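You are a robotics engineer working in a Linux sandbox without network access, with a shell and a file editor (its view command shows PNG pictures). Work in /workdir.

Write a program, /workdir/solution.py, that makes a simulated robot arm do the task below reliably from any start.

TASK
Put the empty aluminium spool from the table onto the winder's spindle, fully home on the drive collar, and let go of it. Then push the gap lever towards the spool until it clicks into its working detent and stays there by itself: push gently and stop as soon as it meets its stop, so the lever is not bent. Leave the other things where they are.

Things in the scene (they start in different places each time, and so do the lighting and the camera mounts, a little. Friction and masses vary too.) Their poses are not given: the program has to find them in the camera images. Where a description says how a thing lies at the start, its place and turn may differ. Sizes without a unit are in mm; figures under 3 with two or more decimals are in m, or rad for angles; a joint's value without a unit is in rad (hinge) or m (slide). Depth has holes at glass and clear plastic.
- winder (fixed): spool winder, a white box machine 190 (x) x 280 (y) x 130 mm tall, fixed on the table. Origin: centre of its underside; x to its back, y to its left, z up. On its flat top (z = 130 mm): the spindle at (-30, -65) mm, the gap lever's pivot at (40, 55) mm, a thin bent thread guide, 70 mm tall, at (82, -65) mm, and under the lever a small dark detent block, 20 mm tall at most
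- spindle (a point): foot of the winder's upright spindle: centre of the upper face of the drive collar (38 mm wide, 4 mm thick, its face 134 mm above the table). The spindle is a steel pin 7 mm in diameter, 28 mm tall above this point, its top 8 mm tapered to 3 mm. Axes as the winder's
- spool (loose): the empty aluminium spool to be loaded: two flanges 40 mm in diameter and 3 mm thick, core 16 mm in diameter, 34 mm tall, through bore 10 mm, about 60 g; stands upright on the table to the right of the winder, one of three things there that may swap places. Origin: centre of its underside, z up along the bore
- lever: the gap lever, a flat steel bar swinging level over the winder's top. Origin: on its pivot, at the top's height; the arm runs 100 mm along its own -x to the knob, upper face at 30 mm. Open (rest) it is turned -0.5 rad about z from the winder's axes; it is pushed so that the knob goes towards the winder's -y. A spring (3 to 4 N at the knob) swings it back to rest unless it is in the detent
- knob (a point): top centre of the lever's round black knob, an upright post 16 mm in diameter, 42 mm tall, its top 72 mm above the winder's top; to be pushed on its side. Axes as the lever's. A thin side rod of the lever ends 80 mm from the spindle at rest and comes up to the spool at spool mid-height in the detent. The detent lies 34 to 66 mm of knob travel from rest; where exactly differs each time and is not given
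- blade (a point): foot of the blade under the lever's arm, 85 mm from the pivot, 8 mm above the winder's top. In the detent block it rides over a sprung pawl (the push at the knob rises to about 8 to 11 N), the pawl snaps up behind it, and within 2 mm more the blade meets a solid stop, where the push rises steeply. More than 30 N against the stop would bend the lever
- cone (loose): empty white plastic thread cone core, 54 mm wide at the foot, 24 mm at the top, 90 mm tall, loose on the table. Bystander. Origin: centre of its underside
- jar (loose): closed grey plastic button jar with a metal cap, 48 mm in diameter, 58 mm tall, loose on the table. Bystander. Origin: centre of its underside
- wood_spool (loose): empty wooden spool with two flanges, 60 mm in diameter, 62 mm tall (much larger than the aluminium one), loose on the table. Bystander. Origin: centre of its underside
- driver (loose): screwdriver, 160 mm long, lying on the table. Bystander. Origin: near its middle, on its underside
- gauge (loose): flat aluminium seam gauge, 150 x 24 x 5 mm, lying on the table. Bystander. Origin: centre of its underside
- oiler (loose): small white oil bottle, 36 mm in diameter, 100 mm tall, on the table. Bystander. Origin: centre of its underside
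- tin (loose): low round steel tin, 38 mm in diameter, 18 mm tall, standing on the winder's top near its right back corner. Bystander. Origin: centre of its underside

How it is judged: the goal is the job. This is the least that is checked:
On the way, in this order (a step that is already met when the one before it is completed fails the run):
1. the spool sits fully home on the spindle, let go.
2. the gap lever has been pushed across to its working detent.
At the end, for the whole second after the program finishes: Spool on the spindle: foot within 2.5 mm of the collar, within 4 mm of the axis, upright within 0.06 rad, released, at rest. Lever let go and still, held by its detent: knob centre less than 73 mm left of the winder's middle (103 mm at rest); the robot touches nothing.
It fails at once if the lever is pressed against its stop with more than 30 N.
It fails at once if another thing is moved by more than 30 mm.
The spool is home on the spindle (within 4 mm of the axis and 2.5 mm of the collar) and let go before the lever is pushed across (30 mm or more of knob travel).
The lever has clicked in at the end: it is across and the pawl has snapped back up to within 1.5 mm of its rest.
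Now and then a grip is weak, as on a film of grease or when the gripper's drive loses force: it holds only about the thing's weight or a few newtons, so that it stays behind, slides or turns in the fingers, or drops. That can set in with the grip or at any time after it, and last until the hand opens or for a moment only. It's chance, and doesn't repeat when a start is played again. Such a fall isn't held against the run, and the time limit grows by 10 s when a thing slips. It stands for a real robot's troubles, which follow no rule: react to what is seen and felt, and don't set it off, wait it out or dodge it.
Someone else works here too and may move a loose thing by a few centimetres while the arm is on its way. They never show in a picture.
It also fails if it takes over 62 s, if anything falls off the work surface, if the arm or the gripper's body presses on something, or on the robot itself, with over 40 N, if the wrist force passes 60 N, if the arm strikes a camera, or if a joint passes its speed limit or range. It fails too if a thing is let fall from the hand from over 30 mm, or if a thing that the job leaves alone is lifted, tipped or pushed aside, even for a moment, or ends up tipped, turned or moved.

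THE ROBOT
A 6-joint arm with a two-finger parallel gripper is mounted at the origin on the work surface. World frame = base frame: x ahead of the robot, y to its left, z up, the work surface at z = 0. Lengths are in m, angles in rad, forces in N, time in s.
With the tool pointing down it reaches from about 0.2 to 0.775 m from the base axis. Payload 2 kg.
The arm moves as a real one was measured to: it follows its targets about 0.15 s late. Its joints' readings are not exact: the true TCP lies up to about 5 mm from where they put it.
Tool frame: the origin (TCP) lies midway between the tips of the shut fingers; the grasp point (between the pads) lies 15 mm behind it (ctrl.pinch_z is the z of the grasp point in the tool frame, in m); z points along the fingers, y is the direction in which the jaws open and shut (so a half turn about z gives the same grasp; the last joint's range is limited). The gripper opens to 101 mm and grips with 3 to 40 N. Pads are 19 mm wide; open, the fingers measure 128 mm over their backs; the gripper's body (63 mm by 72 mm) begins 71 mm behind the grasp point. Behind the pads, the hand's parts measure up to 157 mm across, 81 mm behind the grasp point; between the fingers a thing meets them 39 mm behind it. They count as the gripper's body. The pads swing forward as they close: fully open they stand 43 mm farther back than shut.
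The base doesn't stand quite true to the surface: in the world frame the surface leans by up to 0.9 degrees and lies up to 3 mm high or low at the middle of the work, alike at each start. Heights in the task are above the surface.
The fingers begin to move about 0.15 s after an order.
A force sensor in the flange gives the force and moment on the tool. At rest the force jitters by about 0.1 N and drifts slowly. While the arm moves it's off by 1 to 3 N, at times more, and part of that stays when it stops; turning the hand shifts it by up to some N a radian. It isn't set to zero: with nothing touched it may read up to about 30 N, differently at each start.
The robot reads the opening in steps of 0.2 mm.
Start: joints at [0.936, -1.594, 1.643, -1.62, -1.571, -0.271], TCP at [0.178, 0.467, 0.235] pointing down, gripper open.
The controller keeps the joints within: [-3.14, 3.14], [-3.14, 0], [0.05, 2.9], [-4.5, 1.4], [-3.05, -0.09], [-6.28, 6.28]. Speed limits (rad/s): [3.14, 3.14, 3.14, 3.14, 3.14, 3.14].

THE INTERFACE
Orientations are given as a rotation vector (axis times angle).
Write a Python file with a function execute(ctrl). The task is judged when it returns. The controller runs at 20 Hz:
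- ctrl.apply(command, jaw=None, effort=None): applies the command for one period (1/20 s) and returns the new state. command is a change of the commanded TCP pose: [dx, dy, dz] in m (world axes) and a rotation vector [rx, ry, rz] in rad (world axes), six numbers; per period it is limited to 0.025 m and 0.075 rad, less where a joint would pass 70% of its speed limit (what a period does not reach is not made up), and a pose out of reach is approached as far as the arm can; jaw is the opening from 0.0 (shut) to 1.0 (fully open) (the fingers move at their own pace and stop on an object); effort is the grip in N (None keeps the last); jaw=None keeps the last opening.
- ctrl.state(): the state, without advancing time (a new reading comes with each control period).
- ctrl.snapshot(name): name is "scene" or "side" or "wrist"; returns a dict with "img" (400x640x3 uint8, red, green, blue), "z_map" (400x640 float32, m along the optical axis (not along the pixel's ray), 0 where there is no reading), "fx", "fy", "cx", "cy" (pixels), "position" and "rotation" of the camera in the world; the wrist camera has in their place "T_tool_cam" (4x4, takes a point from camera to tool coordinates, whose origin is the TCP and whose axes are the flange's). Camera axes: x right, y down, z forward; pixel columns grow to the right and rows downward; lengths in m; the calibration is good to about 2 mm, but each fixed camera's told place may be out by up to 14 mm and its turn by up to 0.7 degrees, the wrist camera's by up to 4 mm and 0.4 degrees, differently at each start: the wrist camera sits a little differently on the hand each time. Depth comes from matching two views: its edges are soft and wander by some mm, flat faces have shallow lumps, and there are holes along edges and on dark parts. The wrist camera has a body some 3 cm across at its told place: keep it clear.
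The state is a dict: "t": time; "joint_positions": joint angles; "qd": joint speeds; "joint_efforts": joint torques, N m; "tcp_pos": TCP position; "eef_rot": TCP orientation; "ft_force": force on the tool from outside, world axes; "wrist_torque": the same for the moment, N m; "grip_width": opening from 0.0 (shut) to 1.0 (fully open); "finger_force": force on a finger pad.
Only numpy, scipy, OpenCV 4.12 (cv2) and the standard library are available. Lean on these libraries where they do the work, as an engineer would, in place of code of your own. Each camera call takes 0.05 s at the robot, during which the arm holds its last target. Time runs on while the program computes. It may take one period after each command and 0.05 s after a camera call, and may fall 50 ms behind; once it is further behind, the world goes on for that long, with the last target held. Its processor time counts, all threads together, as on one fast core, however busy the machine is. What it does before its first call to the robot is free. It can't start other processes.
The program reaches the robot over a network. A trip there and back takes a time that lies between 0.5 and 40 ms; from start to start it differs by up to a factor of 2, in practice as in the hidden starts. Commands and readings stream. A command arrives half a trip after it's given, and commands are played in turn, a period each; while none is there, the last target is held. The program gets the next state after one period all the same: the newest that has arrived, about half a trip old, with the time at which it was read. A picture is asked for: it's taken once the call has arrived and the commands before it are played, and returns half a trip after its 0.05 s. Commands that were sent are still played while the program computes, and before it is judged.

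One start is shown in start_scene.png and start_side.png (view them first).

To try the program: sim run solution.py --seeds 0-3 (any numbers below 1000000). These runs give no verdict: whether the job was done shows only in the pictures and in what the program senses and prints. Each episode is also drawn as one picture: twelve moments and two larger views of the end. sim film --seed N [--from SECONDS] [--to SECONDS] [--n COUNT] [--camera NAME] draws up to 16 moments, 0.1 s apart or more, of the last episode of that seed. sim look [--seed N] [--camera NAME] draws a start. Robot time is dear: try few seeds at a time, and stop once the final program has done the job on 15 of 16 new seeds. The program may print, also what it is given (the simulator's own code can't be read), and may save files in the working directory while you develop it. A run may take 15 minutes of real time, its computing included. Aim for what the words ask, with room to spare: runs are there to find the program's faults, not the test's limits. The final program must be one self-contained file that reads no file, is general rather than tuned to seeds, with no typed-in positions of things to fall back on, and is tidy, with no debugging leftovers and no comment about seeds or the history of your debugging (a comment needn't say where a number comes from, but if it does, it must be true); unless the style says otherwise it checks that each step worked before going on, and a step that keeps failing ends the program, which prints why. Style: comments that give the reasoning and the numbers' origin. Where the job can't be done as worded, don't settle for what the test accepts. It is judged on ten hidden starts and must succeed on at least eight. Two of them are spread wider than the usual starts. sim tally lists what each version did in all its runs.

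```bash
cd /workdir; ls -la; sim --help; nproc; python3 -c "import sys;print(sys.version)"; pip list 2>/dev/null
```

View /workdir/start_scene.png

View /workdir/start_side.png

```text
total 700
drwxr-xr-x  3 agent agent   4096 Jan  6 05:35 .
drwxr-xr-x 23 root  root    4096 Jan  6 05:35 ..
drwxr-xr-x  2 agent agent   4096 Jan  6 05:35 pics
-rw-r--r--  1 agent agent 346322 Jan  1  1970 start_scene.png
-rw-r--r--  1 agent agent 355618 Jan  1  1970 start_side.png
usage: sim [-h] {run,look,film,tally} ...

positional arguments:
  {run,look,film,tally}

options:
  -h, --help            show this help message and exit
4
3.13.15 (main, Aug  5 2026, 12:25:43) [GCC 15.3.0]
```

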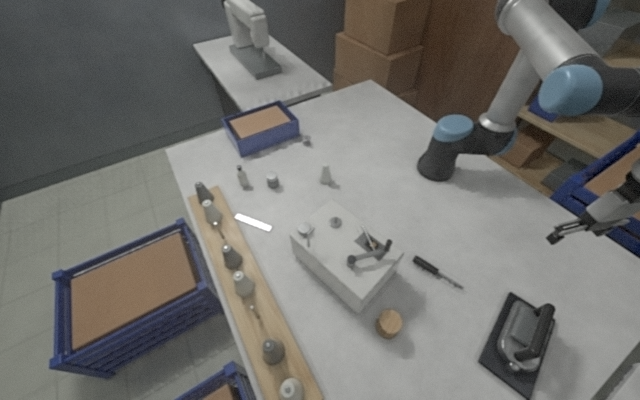

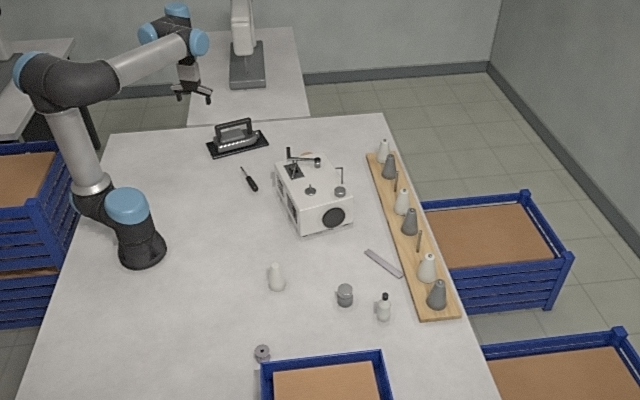

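```bash
cd /workdir; for c in run look film tally; do sim $c --help; done; ls pics; python3 -c "import numpy,scipy,cv2;print(numpy.__version__,scipy.__version__,cv2.__version__)"; python3 -c "import matplotlib"; sim tally
```

```text
usage: sim run [-h] [--seeds SEEDS] [--film] program

positional arguments:
  program

options:
  -h, --help     show this help message and exit
  --seeds SEEDS
  --film
usage: sim look [-h] [--seed SEED] [--camera CAMERA]

options:
  -h, --help       show this help message and exit
  --seed SEED
  --camera CAMERA
usage: sim film [-h] [--seed SEED] [--from START] [--to STOP] [--n N]
                [--camera CAMERA]

options:
  -h, --help       show this help message and exit
  --seed SEED
  --from START
  --to STOP
  --n N
  --camera CAMERA
usage: sim tally [-h] [program]

positional arguments:
  program

options:
  -h, --help  show this help message and exit
2.3.5 1.16.1 4.12.0
no runs yet
Traceback (most recent call last):
  File "<string>", line 1, in <module>
    import matplotlib
ModuleNotFoundError: No module named 'matplotlib'
```

```bash
cd /workdir; for s in 1 2 3 4 5 6; do sim look --seed $s; done; sim look --seed 1 --camera wrist; ls pics
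```

```text
picture: /workdir/pics/look_1.png
picture: /workdir/pics/look_2.png
picture: /workdir/pics/look_3.png
picture: /workdir/pics/look_4.png
picture: /workdir/pics/look_5.png
picture: /workdir/pics/look_6.png
picture: /workdir/pics/look_7.png
look_1.png
look_2.png
look_3.png
look_4.png
look_5.png
look_6.png
look_7.png
```

```bash
cd /workdir; python3 -c "
import cv2,numpy as np
im=[cv2.imread(f'pics/look_{i}.png') for i in range(1,8)]
print([i.shape for i in im])
cv2.imwrite('pics/m.png',np.vstack([np.hstack(im[i:i+2]) for i in (0,2,4)]))"
```

View /workdir/pics/m.png

View /workdir/pics/look_7.png

```text
[(400, 640, 3), (400, 640, 3), (400, 640, 3), (400, 640, 3), (400, 640, 3), (400, 640, 3), (400, 640, 3)]
```

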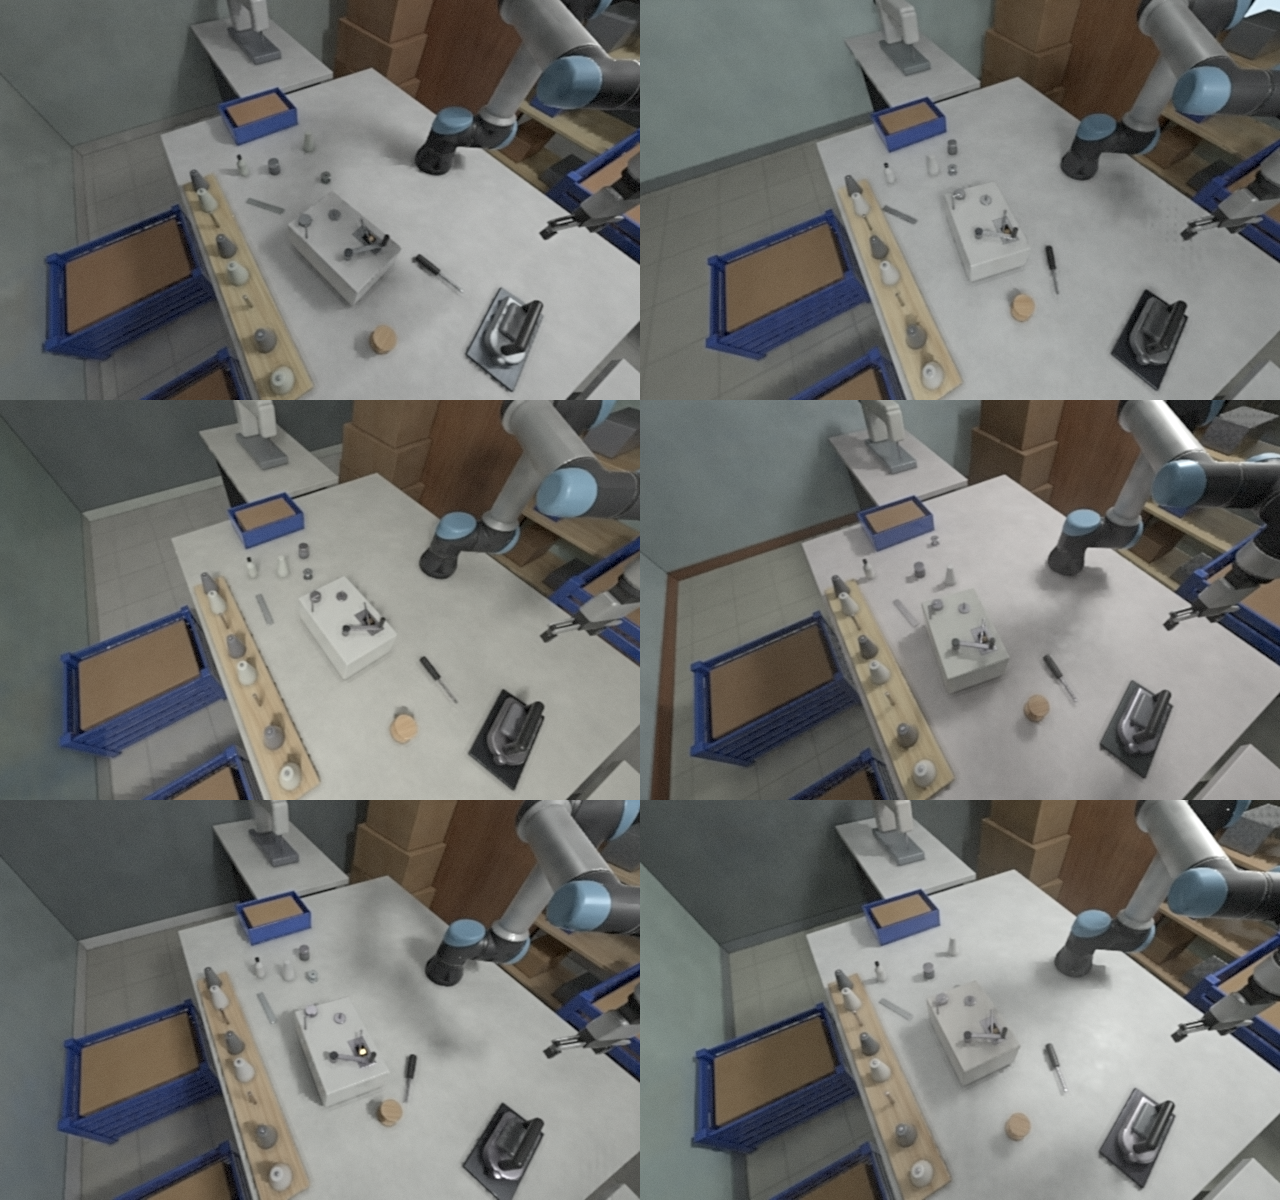

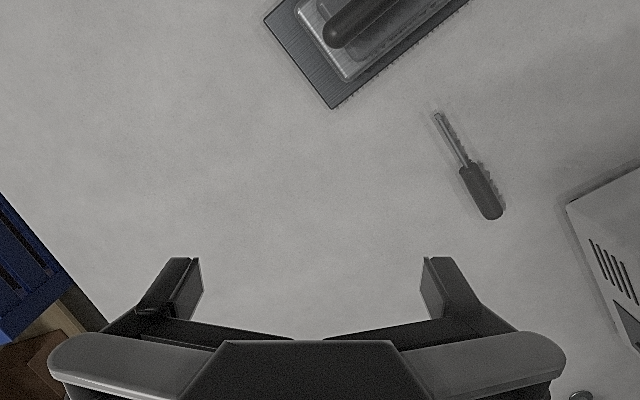

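```bash
cd /workdir; mkdir -p data; cat > probe0.py <<'E'
import pickle,time,numpy as np
def execute(ctrl):
    s=ctrl.state(); print(s, ctrl.pinch_z, [a for a in dir(ctrl) if not a.startswith('_')])
    d={n:ctrl.snapshot(n) for n in("scene","side","wrist")}
    for n in d: print(n,{k:v for k,v in d[n].items() if k not in('img','z_map')})
    d['s']=s
    pickle.dump(d,open(f'data/p0_{time.time():.2f}.pkl','wb'))
E
sim run probe0.py --seeds 1-2; ls data pics
```

```text
seed 1: ran (1.56 s)
  peaks (forces smoothed over 0.04 s; joint_speed as a share of its limit): {'wrist_N': 0.03, 'joint_speed': 0.0}
  printed:
    {'t': 0.0, 'joint_positions': array([ 0.9357  , -1.5939  ,  1.6434  , -1.620312, -1.5708  , -0.271296]), 'qd': array([-0.00035876,  0.00050739, -0.00245991,  0.0002716 ,  0.0021643 ,
            0.00187079]), 'joint_efforts': array([  0.33574601, -21.60309282, -22.48446478,  -2.41631094,
             0.05204837,   0.02271098]), 'tcp_pos': array([0.17790409, 0.46727651, 0.23499507]), 'eef_rot': array([-2.58664608e+00, -1.78293470e+00, -2.51550677e-05]), 'ft_force': array([ 1.28661352, -8.66437477, -3.8703347 ]), 'wrist_torque': array([-0.0869845 ,  0.03871628, -0.10229933]), 'finger_force': 0.0, 'grip_width': 1.000327380952381} -0.015 ['IKError', 'apply', 'pinch_z', 'snapshot', 'state']
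    scene {'fx': 269.1265750330046, 'fy': 269.1265750330046, 'cx': 317.07655374209554, 'cy': 198.51174613439872, 'position': array([0.8098018 , 0.44357665, 0.80574185]), 'rotation': array([-0.74147869, -2.74938145,  0.9067121 ])}
    side {'fx': 500.780432337299, 'fy': 500.780432337299, 'cx': 317.8202672908171, 'cy': 200.35307888367717, 'position': array([ 0.42826474, -1.17752553,  1.1923555 ]), 'rotation': array([-2.30108194,  0.15675698, -0.05433375])}
    wrist {'fx': 340.7775973630708, 'fy': 340.7775973630708, 'cx': 319.51846169334647, 'cy': 199.45751685676075, 'T_tool_cam': array([[-6.21229023e-04, -9.10989873e-01, -4.12428255e-01,
             9.40762726e-02],
           [ 9.99999801e-01, -5.22316355e-04, -3.52555839e-04,
             1.38219142e-03],
           [ 1.05756776e-04, -4.12428393e-01,  9.10990016e-01,
            -1.74726956e-01],
           [ 0.00000000e+00,  0.00000000e+00,  0.00000000e+00,
             1.00000000e+00]])}
seed 2: ran (1.53 s)
  peaks (forces smoothed over 0.04 s; joint_speed as a share of its limit): {'wrist_N': 0.03, 'joint_speed': 0.0}
  printed:
    {'t': 0.0, 'joint_positions': array([ 0.935712, -1.593888,  1.643412, -1.6203  , -1.570812, -0.271284]), 'qd': array([-0.00063158, -0.00085854,  0.00079954,  0.00115201,  0.00110423,
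           -0.00164681]), 'joint_efforts': array([ 3.30541278e-01, -2.16246057e+01, -2.24974976e+01, -2.42042187e+00,
            2.72939684e-02, -1.75962044e-02]), 'tcp_pos': array([0.17789733, 0.46727033, 0.23498219]), 'eef_rot': array([ 2.58662978e+00,  1.78292346e+00, -2.21539989e-05]), 'ft_force': array([ -0.35678366,  -3.200619  , -12.90219311]), 'wrist_torque': array([ 0.11524733,  0.17493192, -0.04532651]), 'finger_force': 0.0, 'grip_width': 1.000327380952381} -0.015 ['IKError', 'apply', 'pinch_z', 'snapshot', 'state']
    scene {'fx': 269.1265750330046, 'fy': 269.1265750330046, 'cx': 317.07655374209554, 'cy': 198.51174613439872, 'position': array([0.81903892, 0.47908251, 0.82694042]), 'rotation': array([-0.73072468, -2.7532829 ,  0.9503405 ])}
    side {'fx': 500.780432337299, 'fy': 500.780432337299, 'cx': 317.8202672908171, 'cy': 200.35307888367717, 'position': array([ 0.4272594 , -1.16932025,  1.21589181]), 'rotation': array([-2.31497376,  0.12441301, -0.0910001 ])}
    wrist {'fx': 340.7775973630708, 'fy': 340.7775973630708, 'cx': 319.51846169334647, 'cy': 199.45751685676075, 'T_tool_cam': array([[-6.21229023e-04, -9.10989873e-01, -4.12428255e-01,
             9.40784006e-02],
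           [ 9.99999801e-01, -5.22316355e-04, -3.52555839e-04,
             1.38907607e-03],
           [ 1.05756776e-04, -4.12428393e-01,  9.10990016e-01,
            -1.74727301e-01],
           [ 0.00000000e+00,  0.00000000e+00,  0.00000000e+00,
             1.00000000e+00]])}
2 run
data:
p0_1799213754.57.pkl
p0_1799213754.58.pkl

pics:
look_1.png
look_2.png
look_3.png
look_4.png
look_5.png
look_6.png
look_7.png
m.png
```

```bash
cd /workdir; cat > viz.py <<'E'
import pickle,glob,numpy as np,cv2
from scipy.spatial.transform import Rotation as Rot
def cloud(sn,s=None):
    z=sn['z_map'];v,u=np.mgrid[:400,:640]
    P=np.dstack([(u-sn['cx'])/sn['fx']*z,(v-sn['cy'])/sn['fy']*z,z])
    if 'position' in sn: R=Rot.from_rotvec(sn['rotation']).as_matrix();t=sn['position']
    else:
        Rt=Rot.from_rotvec(s['eef_rot']).as_matrix();T=sn['T_tool_cam'];R=Rt@T[:3,:3];t=Rt@T[:3,3]+s['tcp_pos']
    W=P@R.T+t; W[z<=0]=np.nan
    return W
def col(h,lo,hi):
    c=cv2.applyColorMap(np.clip(np.nan_to_num((h-lo)/(hi-lo))*255,0,255).astype('u1'),cv2.COLORMAP_TURBO);c[np.isnan(h)]=0;return c
def top(W,res=.002):
    P=W.reshape(-1,3);P=P[np.isfinite(P[:,0])];P=P[(P[:,2]<.3)&(P[:,2]>-.05)]
    i=((0.9-P[:,0])/res).astype(int);j=((0.64-P[:,1])/res).astype(int)
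    ok=(i>=0)&(i<400)&(j>=0)&(j<640);H=np.full((400,640),-1.);np.maximum.at(H,(i[ok],j[ok]),P[ok,2]);H[H==-1]=np.nan;return H
E
python3 -c "
from viz import *
d=pickle.load(open(sorted(glob.glob('data/p0*'))[0],'rb'))
rows=[]
for n in ('scene','side','wrist'):
    W=cloud(d[n],d['s']);rows.append(np.hstack([d[n]['img'][...,::-1],col(W[...,2],-.02,.2),col(top(W),-.02,.2)]))
cv2.imwrite('pics/m.png',np.vstack(rows))"
```

View /workdir/pics/m.png

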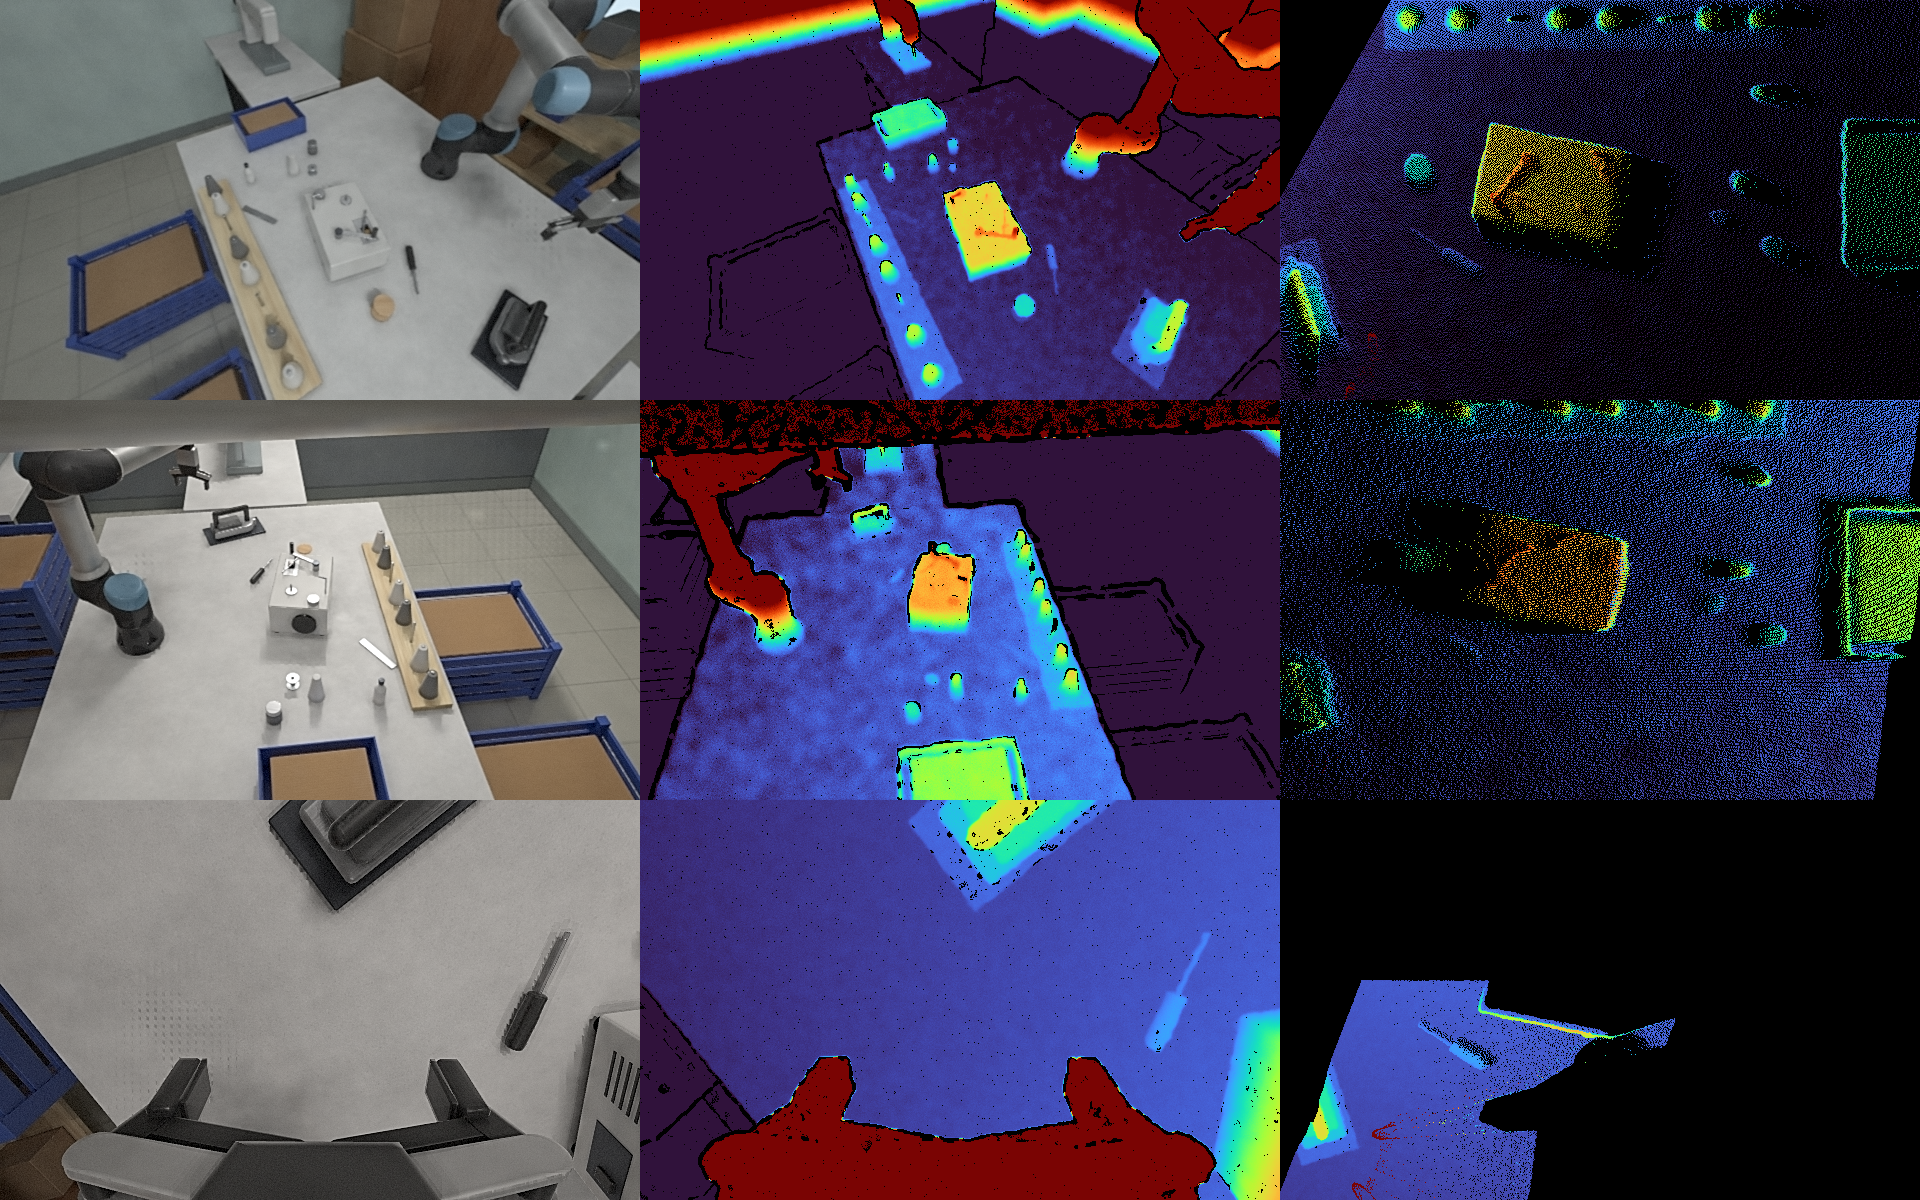

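```bash
cd /workdir; cat > probe1.py <<'E'
import pickle,time,numpy as np,cv2
from scipy.spatial.transform import Rotation as Rot
def cloud(sn):
    z=sn['z_map'];v,u=np.mgrid[:400:2,:640:2];z=z[::2,::2]
    P=np.dstack([(u-sn['cx'])/sn['fx']*z,(v-sn['cy'])/sn['fy']*z,z])[z>0]
    return P@Rot.from_rotvec(sn['rotation']).as_matrix().T+sn['position']
def down(yaw): return Rot.from_euler('z',yaw)*Rot.from_euler('x',np.pi)
def execute(ctrl):
    s=ctrl.state(); out=[]
    cp=s['tcp_pos'].copy(); cr=Rot.from_rotvec(s['eef_rot'])
    log=[]
    def move(p,r,v=.3,jaw=None,settle=8):
        nonlocal cp,cr
        d=np.array(p)-cp; w=(r*cr.inv()).as_rotvec()
        n=int(np.ceil(max(np.linalg.norm(d)/v,np.linalg.norm(w)/.9,.3)*1.5*20))
        t=np.linspace(0,1,n+1);f=3*t**2-2*t**3
        for k in np.diff(f):
            st=ctrl.apply(np.r_[d*k,w*k],jaw=jaw);cp=cp+d*k;log.append((cp,st))
        cr=r
        for i in range(settle): st=ctrl.apply(np.zeros(6),jaw=jaw);log.append((cp,st))
        print(round(st['t'],2),(st['tcp_pos']-cp).round(4),st['ft_force'].round(1))
    def shot(): 
        sn=ctrl.snapshot('wrist');out.append((sn,ctrl.state()))
    sc=ctrl.snapshot('scene');sd=ctrl.snapshot('side');P=cloud(sc)
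    P=P[(abs(P[:,2]-.13)<.025)&(P[:,0]>.25)&(P[:,0]<.8)&(abs(P[:,1])<.4)]
    G=np.zeros((200,200),'u1');ij=((P[:,:2]+[0,.5])/.005).astype(int);G[ij[:,0],ij[:,1]]=1
    G=cv2.morphologyEx(G,cv2.MORPH_CLOSE,np.ones((5,5)));n,l,st,_=cv2.connectedComponentsWithStats(G)
    k=1+np.argmax(st[1:,4]);Q=P[l[ij[:,0],ij[:,1]]==k]
    c,wh,a=cv2.minAreaRect(Q[:,:2].astype('f4'));a=np.radians(a)+(np.pi/2 if wh[0]>wh[1] else 0);a=(a+np.pi/2)%np.pi-np.pi/2
    print(c,wh,a);c=np.array(c);R=np.array([[np.cos(a),-np.sin(a)],[np.sin(a),np.cos(a)]])
    W=lambda x,y,z:np.r_[c+R@[x,y],z]
    move(W(-.03,0,.28),down(a));shot()
    move(W(-.05,.10,.23),down(a),jaw=0.);shot()
    move(W(-.03,-.065,.21),down(a),jaw=.4);shot()
    move(W(-.03,-.065,.18),down(a),jaw=.4);shot()
    move(W(-.03,-.065,.25),down(a),jaw=1.,settle=0)
    move([.42,-.3,.25],down(-.3));shot()
    move([.42,-.3,.15],down(-.3));shot()
    for j in (.8,.6,.5,.4,.2,0):
        move([.42,-.3,.15],down(-.3),jaw=j,settle=2);shot()
    pickle.dump(dict(out=out,log=log,sc=sc,sd=sd,c=c,a=a),open(f'data/p1_{time.time():.2f}.pkl','wb'))
E
sim run probe1.py --seeds 3-4; python3 -c "
from viz import *
for k,f in enumerate(sorted(glob.glob('data/p1*'))):
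  d=pickle.load(open(f,'rb'))
  t=[]
  for sn,s in d['out'][:6]:
    W=cloud(sn,s);t.append(np.hstack([sn['img'][...,::-1],col(W[...,2],*((.12,.22) if len(t)<4 else (-.01,.1)))]))
  cv2.imwrite(f'pics/m{k}.png',np.vstack(t[:3]));cv2.imwrite(f'pics/n{k}.png',np.vstack(t[3:]))"
```

View /workdir/pics/m0.png

View /workdir/pics/n0.png

```text
seed 3: ran (15.17 s, 0.05 s of it while the program computed)
  peaks (forces smoothed over 0.04 s; joint_speed as a share of its limit): {'wrist_N': 1.37, 'joint_speed': 0.22}; upsets: ['spool was moved 25 mm at 6.0 s']
  printed:
    (0.5241360664367676, 0.08584340661764145) (0.19710376858711243, 0.2845335006713867) 0.04461195132284068
    3.05 [-0.  0. -0.] [ 4.7 -2.2  0.2]
    4.12 [ 0.     -0.0001  0.0001] [ 4.5 -2.6  0.6]
    5.46 [-0.      0.0001 -0.    ] [ 4.8 -2.3  0.4]
    6.38 [0.     0.     0.0001] [ 5.  -2.4  0.8]
    6.92 [ 0.0004 -0.0001 -0.023 ] [ 5.4 -2.7  0.7]
    8.97 [ 0.      0.0001 -0.    ] [ 4.5 -2.8 -0. ]
    9.94 [-0.      0.      0.0002] [ 4.5 -3.1  0.9]
    10.57 [ 0. -0. -0.] [ 4.2 -2.9  0.5]
    11.2 [ 0. -0. -0.] [ 4.3 -2.9  0.7]
    11.83 [ 0. -0. -0.] [ 4.2 -3.3  0.5]
    12.47 [ 0. -0. -0.] [ 4.2 -3.4  0.7]
    13.1 [ 0.  0. -0.] [ 4.2 -3.1  0.7]
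    13.73 [ 0.  0. -0.] [ 4.2 -3.   0.9]
seed 4: ran (15.62 s)
  peaks (forces smoothed over 0.04 s; joint_speed as a share of its limit): {'wrist_N': 1.38, 'joint_speed': 0.22}
  printed:
    (0.5807822346687317, 0.10457883775234222) (0.3013635277748108, 0.19616353511810303) -0.21615094250242795
    3.17 [-0.      0.0001 -0.    ] [-9.9  6.2 -3. ]
    4.26 [-0.     -0.0002  0.0001] [-9.7  5.8 -3.1]
    5.6 [0.     0.0002 0.    ] [-9.5  7.1 -3. ]
    6.54 [-0.      0.      0.0001] [-9.6  5.7 -2.5]
    7.09 [ 0.0004 -0.0001 -0.0263] [-9.9  5.8 -3.1]
    9.34 [0.     0.0001 0.    ] [-9.2  6.7 -2.7]
    10.34 [-0.      0.      0.0002] [-9.5  6.2 -2.9]
    10.98 [0. 0. 0.] [-9.5  6.4 -2.8]
    11.62 [ 0.  0. -0.] [-9.6  6.6 -2.6]
    12.27 [0. 0. 0.] [-9.5  6.6 -2.8]
    12.92 [0. 0. 0.] [-9.9  6.4 -2.5]
    13.57 [0. 0. 0.] [-9.4  6.6 -2.7]
    14.21 [0. 0. 0.] [-9.8  6.6 -2.3]
seed 3 drawn, picture: /workdir/pics/film_4_3.png
seed 4 drawn, picture: /workdir/pics/film_4_4.png
2 run
```

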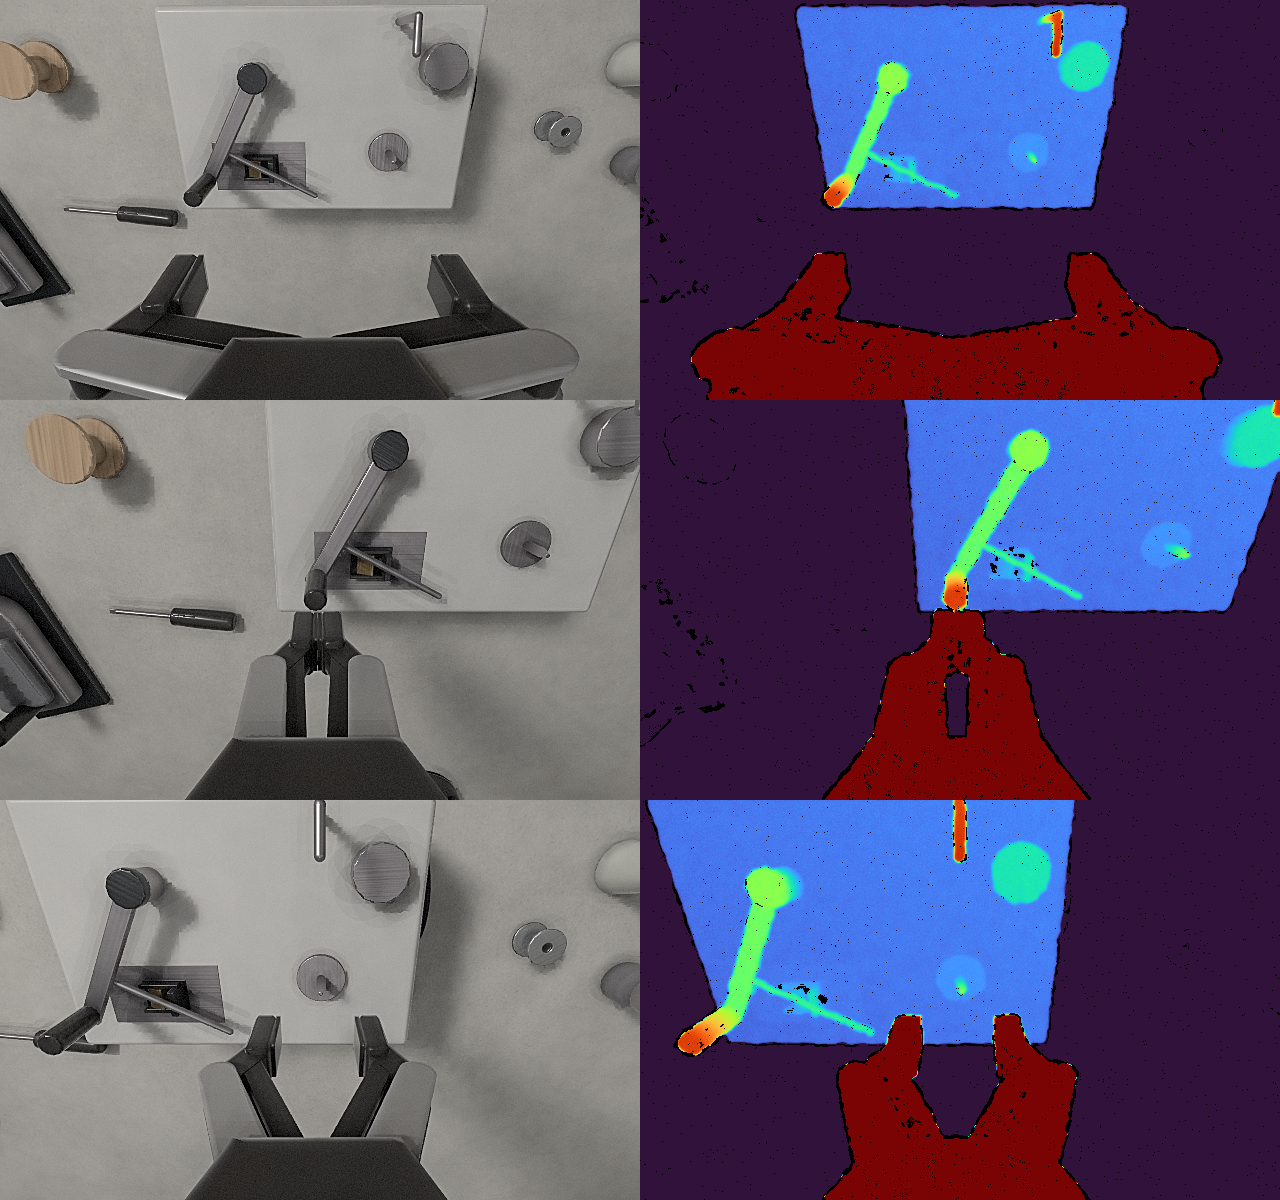

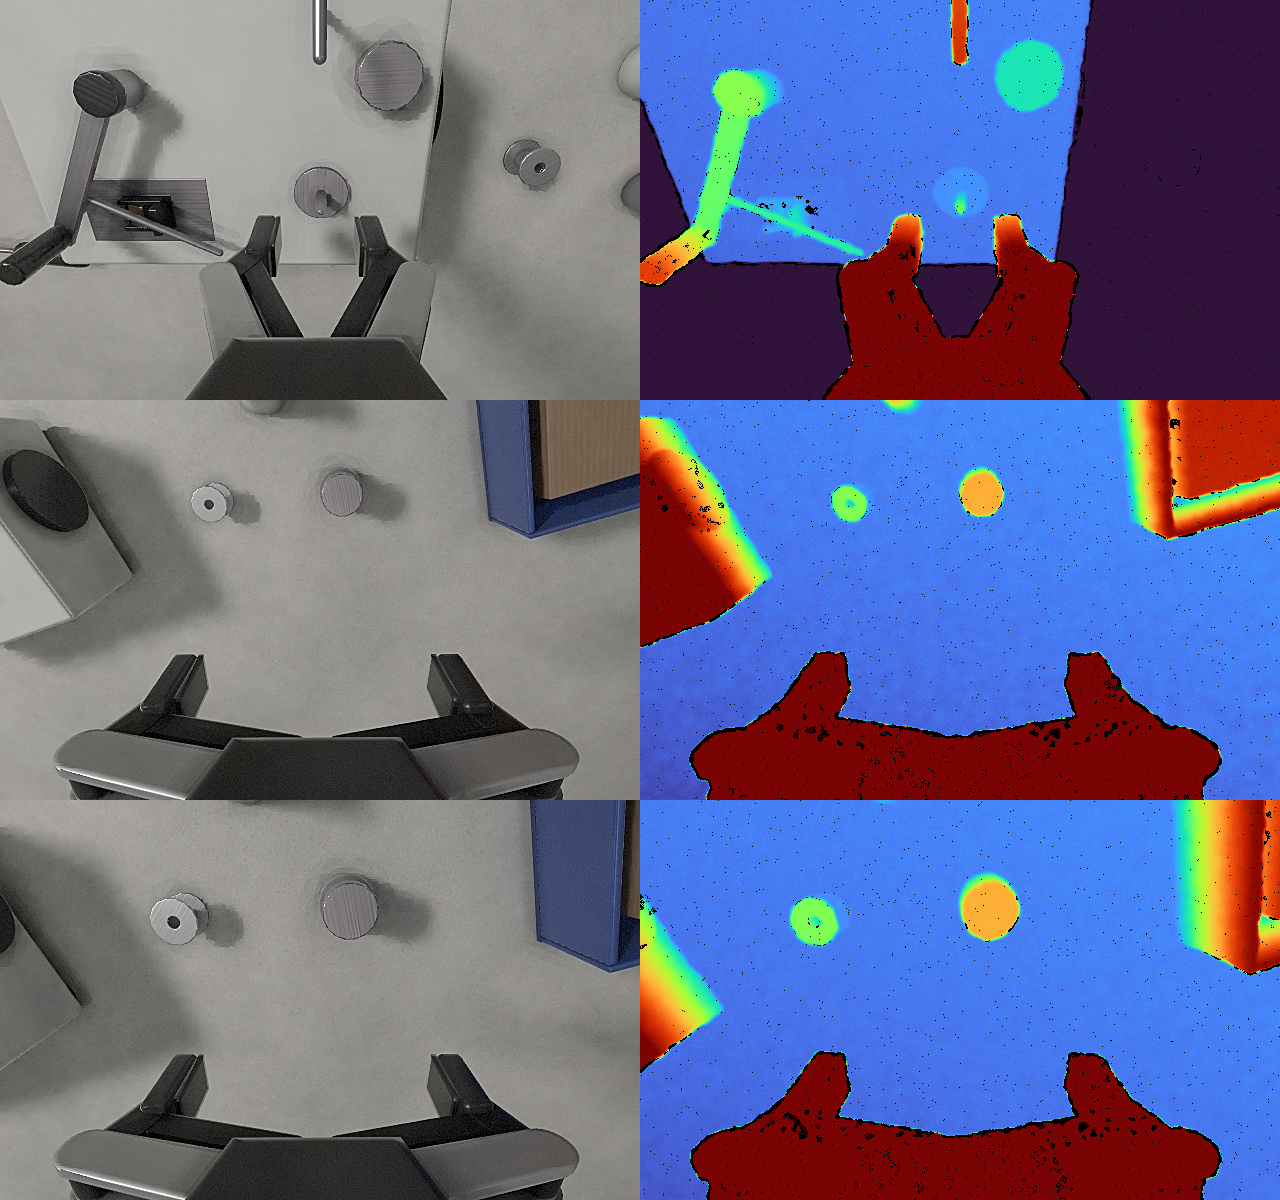

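```bash
cd /workdir; cat > a1.py <<'E'
from viz import *
np.set_printoptions(precision=2,suppress=True,linewidth=150)
def tool(sn):
    z=sn['z_map'];v,u=np.mgrid[:400,:640]
    P=np.dstack([(u-sn['cx'])/sn['fx']*z,(v-sn['cy'])/sn['fy']*z,z]);T=sn['T_tool_cam'];W=P@T[:3,:3].T+T[:3,3];W[z<=0]=np.nan;return W
def plane(P):
    A=np.c_[P[:,:2]-[.5,0],np.ones(len(P))];k=np.ones(len(P),bool)
    for t in (.006,.003,.002,.002):
        c=np.linalg.lstsq(A[k],P[k,2],rcond=None)[0];r=P[:,2]-A@c;k=abs(r)<t
    return c*1000,r[k].std()*1000
for k,f in enumerate(sorted(glob.glob('data/p1*'))):
  d=pickle.load(open(f,'rb'));print(d['out'][0][0]['T_tool_cam'][:3,3])
  for i,(sn,s) in enumerate(d['out'][:6]):
    W=cloud(sn,s).reshape(-1,3);W=W[np.isfinite(W[:,0])]
    print(i,'table',plane(W[abs(W[:,2])<.012]),'top',plane(W[abs(W[:,2]-.13)<.012]) if i<4 else '')
  ims=[]
  for sn,s in d['out'][5:]:
    P=tool(sn).reshape(-1,3)*1000;P=P[np.isfinite(P[:,0])];P=P[(P[:,2]<20)&(abs(P[:,0])<40)&(abs(P[:,1])<90)]
    im=np.zeros((400,640,3),'u1');x=P[:,0]
    im[np.clip((P[:,2]*3.5+370).astype(int),0,399),(P[:,1]*3.5+320).astype(int)]=col(x[None],-15,25)[0]
    for z in range(-100,1,10): cv2.line(im,(0,int(370+z*3.5)),(639,int(370+z*3.5)),(70,70,70))
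    for y in range(-90,91,10): cv2.line(im,(int(320+y*3.5),0),(int(320+y*3.5),399),(70,70,70))
    cv2.putText(im,'%.1f'%(s['grip_width']*101),(5,390),0,.7,(255,255,255));ims.append(im)
    F=P[P[:,0]>0];tip=np.percentile(F[:,2],99.9);Q=P[(P[:,2]>tip-15)&(P[:,2]<tip-4)]
    print(round(s['grip_width']*101,1),'tip',tip.round(1),'xface',np.median(Q[:,0]).round(1),[np.percentile(Q[Q[:,1]*g>0,1],[2,50,98]) for g in(-1,1)])
  cv2.imwrite(f'pics/m{k}.png',np.vstack([np.hstack(ims[i:i+2]) for i in (0,2,5)]))
d=pickle.load(open(f,'rb'))
for cp,s in d['log'][15:65:3]:print(round(s['t'],3),cp*1000,s['tcp_pos']*1000,s['ft_force'])
print([round(s['grip_width'],2) for cp,s in d['log'][50:130]])
E
python3 a1.py
```

View /workdir/pics/m0.png

```text
[ 0.09  0.   -0.17]
0 table (array([10.44, -8.48,  5.68]), np.float64(0.8481541272507539)) top (array([  8.81,  -8.15, 135.38]), np.float64(0.7851258874079093))
1 table (array([10.99, -8.01,  5.38]), np.float64(0.8008447591077967)) top (array([  9.9 ,  -7.93, 135.15]), np.float64(0.746072548937384))
2 table (array([10.07, -8.61,  5.48]), np.float64(0.7820661567505715)) top (array([  8.76,  -8.34, 135.18]), np.float64(0.7273387436188897))
3 table (array([10.09, -8.69,  5.34]), np.float64(0.7477084635142766)) top (array([  8.77,  -8.21, 135.07]), np.float64(0.7046220694111266))
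4 table (array([ 8.88, -8.12,  5.6 ]), np.float64(0.8170590261984647)) top 
5 table (array([ 9.05, -8.23,  5.18]), np.float64(0.7282827364822655)) top 
101.0 tip -43.9 xface 9.1 [array([-67.21, -51.69, -49.72]), array([49.77, 51.91, 66.38])]
80.9 tip -21.3 xface 9.2 [array([-57.02, -42.47, -39.54]), array([40.52, 43.38, 58.31])]
60.5 tip -9.4 xface 9.4 [array([-61.07, -34.82, -30.1 ]), array([30.09, 35.53, 60.81])]
50.4 tip -8.2 xface 9.9 [array([-42.92, -29.3 , -25.49]), array([25.19, 28.71, 49.28])]
40.3 tip -2.9 xface 9.7 [array([-48.17, -24.61, -20.16]), array([20.38, 25.25, 39.69])]
20.2 tip 0.2 xface 9.6 [array([-35.19, -16.72, -10.25]), array([10.31, 15.59, 43.39])]
-0.0 tip 2.4 xface 9.8 [array([-23.19,  -7.04,  -0.07]), array([ 0.49,  7.  , 23.74])]
[ 0.09  0.   -0.17]
0 table (array([11.41, -8.79,  3.28]), np.float64(0.849325141222682)) top (array([ 10.54,  -8.12, 132.45]), np.float64(0.7850107997711471))
1 table (array([12.13, -8.5 ,  2.99]), np.float64(0.8119770315402706)) top (array([ 10.59,  -7.46, 132.1 ]), np.float64(0.7470617166227029))
2 table (array([10.83, -8.9 ,  2.65]), np.float64(0.7819792775203921)) top (array([  9.86,  -7.99, 131.8 ]), np.float64(0.7295377611227107))
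3 table (array([10.88, -8.96,  2.4 ]), np.float64(0.7526004485016199)) top (array([  9.83,  -8.11, 131.58]), np.float64(0.706628738579387))
4 table (array([ 8.51, -9.3 ,  2.34]), np.float64(0.8219764117663902)) top 
5 table (array([ 8.56, -9.28,  1.51]), np.float64(0.734765364710945)) top 
101.0 tip -38.6 xface 8.8 [array([-67.48, -51.39, -49.67]), array([49.56, 51.4 , 68.04])]
80.9 tip -16.8 xface 9.4 [array([-61.44, -43.25, -39.5 ]), array([39.84, 43.34, 67.85])]
60.5 tip -5.5 xface 9.6 [array([-60.89, -34.23, -29.89]), array([30.02, 34.24, 47.67])]
50.4 tip -3.7 xface 9.9 [array([-49.68, -29.56, -25.19]), array([25.28, 29.75, 58.52])]
40.3 tip 1.9 xface 8.9 [array([-52.4 , -24.38, -19.89]), array([20.18, 24.58, 60.35])]
20.2 tip 3.3 xface 10.1 [array([-40.49, -15.34,  -9.63]), array([10.62, 15.95, 25.28])]
-0.0 tip 4.6 xface 10.2 [array([-17.14,  -6.13,  -0.08]), array([ 0.47,  7.05, 21.75])]
0.967 [262.24 386.84 245.14] [231.41 416.69 241.44] [-11.15   0.73  -3.85]
1.117 [291.08 359.34 248.62] [256.48 392.94 244.46] [-11.33   1.09  -3.32]
1.267 [321.92 329.92 252.34] [284.63 366.28 247.85] [-11.26   1.41  -3.24]
1.417 [353.92 299.41 256.19] [314.95 337.49 251.51] [-10.46   1.57  -3.26]
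1.567 [386.2  268.63 260.08] [346.61 307.39 255.26] [-11.67   2.34  -3.16]
1.717 [417.91 238.39 263.9 ] [378.72 276.79 259.2 ] [-11.89   2.39  -3.12]
1.867 [448.18 209.52 267.55] [410.47 246.47 263.04] [-10.41   4.37  -3.71]
2.017 [476.16 182.84 270.92] [440.97 217.28 266.75] [-11.67   4.42  -2.73]
2.167 [500.98 159.17 273.91] [469.4  190.05 270.18] [-11.1    4.97  -2.63]
2.317 [521.78 139.33 276.42] [494.87 165.58 273.24] [-11.33   6.18  -2.78]
2.467 [537.71 124.15 278.34] [516.54 144.74 275.83] [-9.96  5.44 -3.2 ]
2.617 [547.89 114.43 279.57] [533.54 128.35 277.84] [-9.56  5.22 -2.99]
2.767 [551.48 111.01 280.  ] [545.02 117.26 279.17] [-9.92  5.88 -2.94]
2.917 [551.48 111.01 280.  ] [550.25 112.18 279.78] [-9.35  6.48 -3.34]
3.067 [551.48 111.01 280.  ] [551.32 111.17 279.94] [-9.87  6.13 -3.58]
3.308 [551.52 113.02 279.02] [551.47 111.04 280.01] [-10.14   6.21  -3.13]
3.458 [551.98 137.45 267.04] [551.65 113.54 278.85] [-8.52  4.97 -2.33]
[1.0, 1.0, 1.0, 1.0, 1.0, 1.0, 1.0, 1.0, 1.0, 1.0, 1.0, 1.0, 1.0, 1.0, 0.97, 0.93, 0.89, 0.83, 0.77, 0.7, 0.62, 0.54, 0.45, 0.37, 0.31, 0.25, 0.18, 0.12, 0.06, 0.01, -0.0, -0.0, -0.0, 0.0, 0.06, 0.12, 0.19, 0.25, 0.31, 0.38, 0.4, 0.4, 0.4, 0.4, 0.4, 0.4, 0.4, 0.4, 0.4, 0.4, 0.4, 0.4, 0.4, 0.4, 0.4, 0.4, 0.4, 0.4, 0.4, 0.4, 0.4, 0.4, 0.4, 0.4, 0.4, 0.4, 0.4, 0.4, 0.4, 0.4, 0.4, 0.4, 0.4, 0.4, 0.4, 0.4, 0.46, 0.52, 0.59, 0.65]
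```

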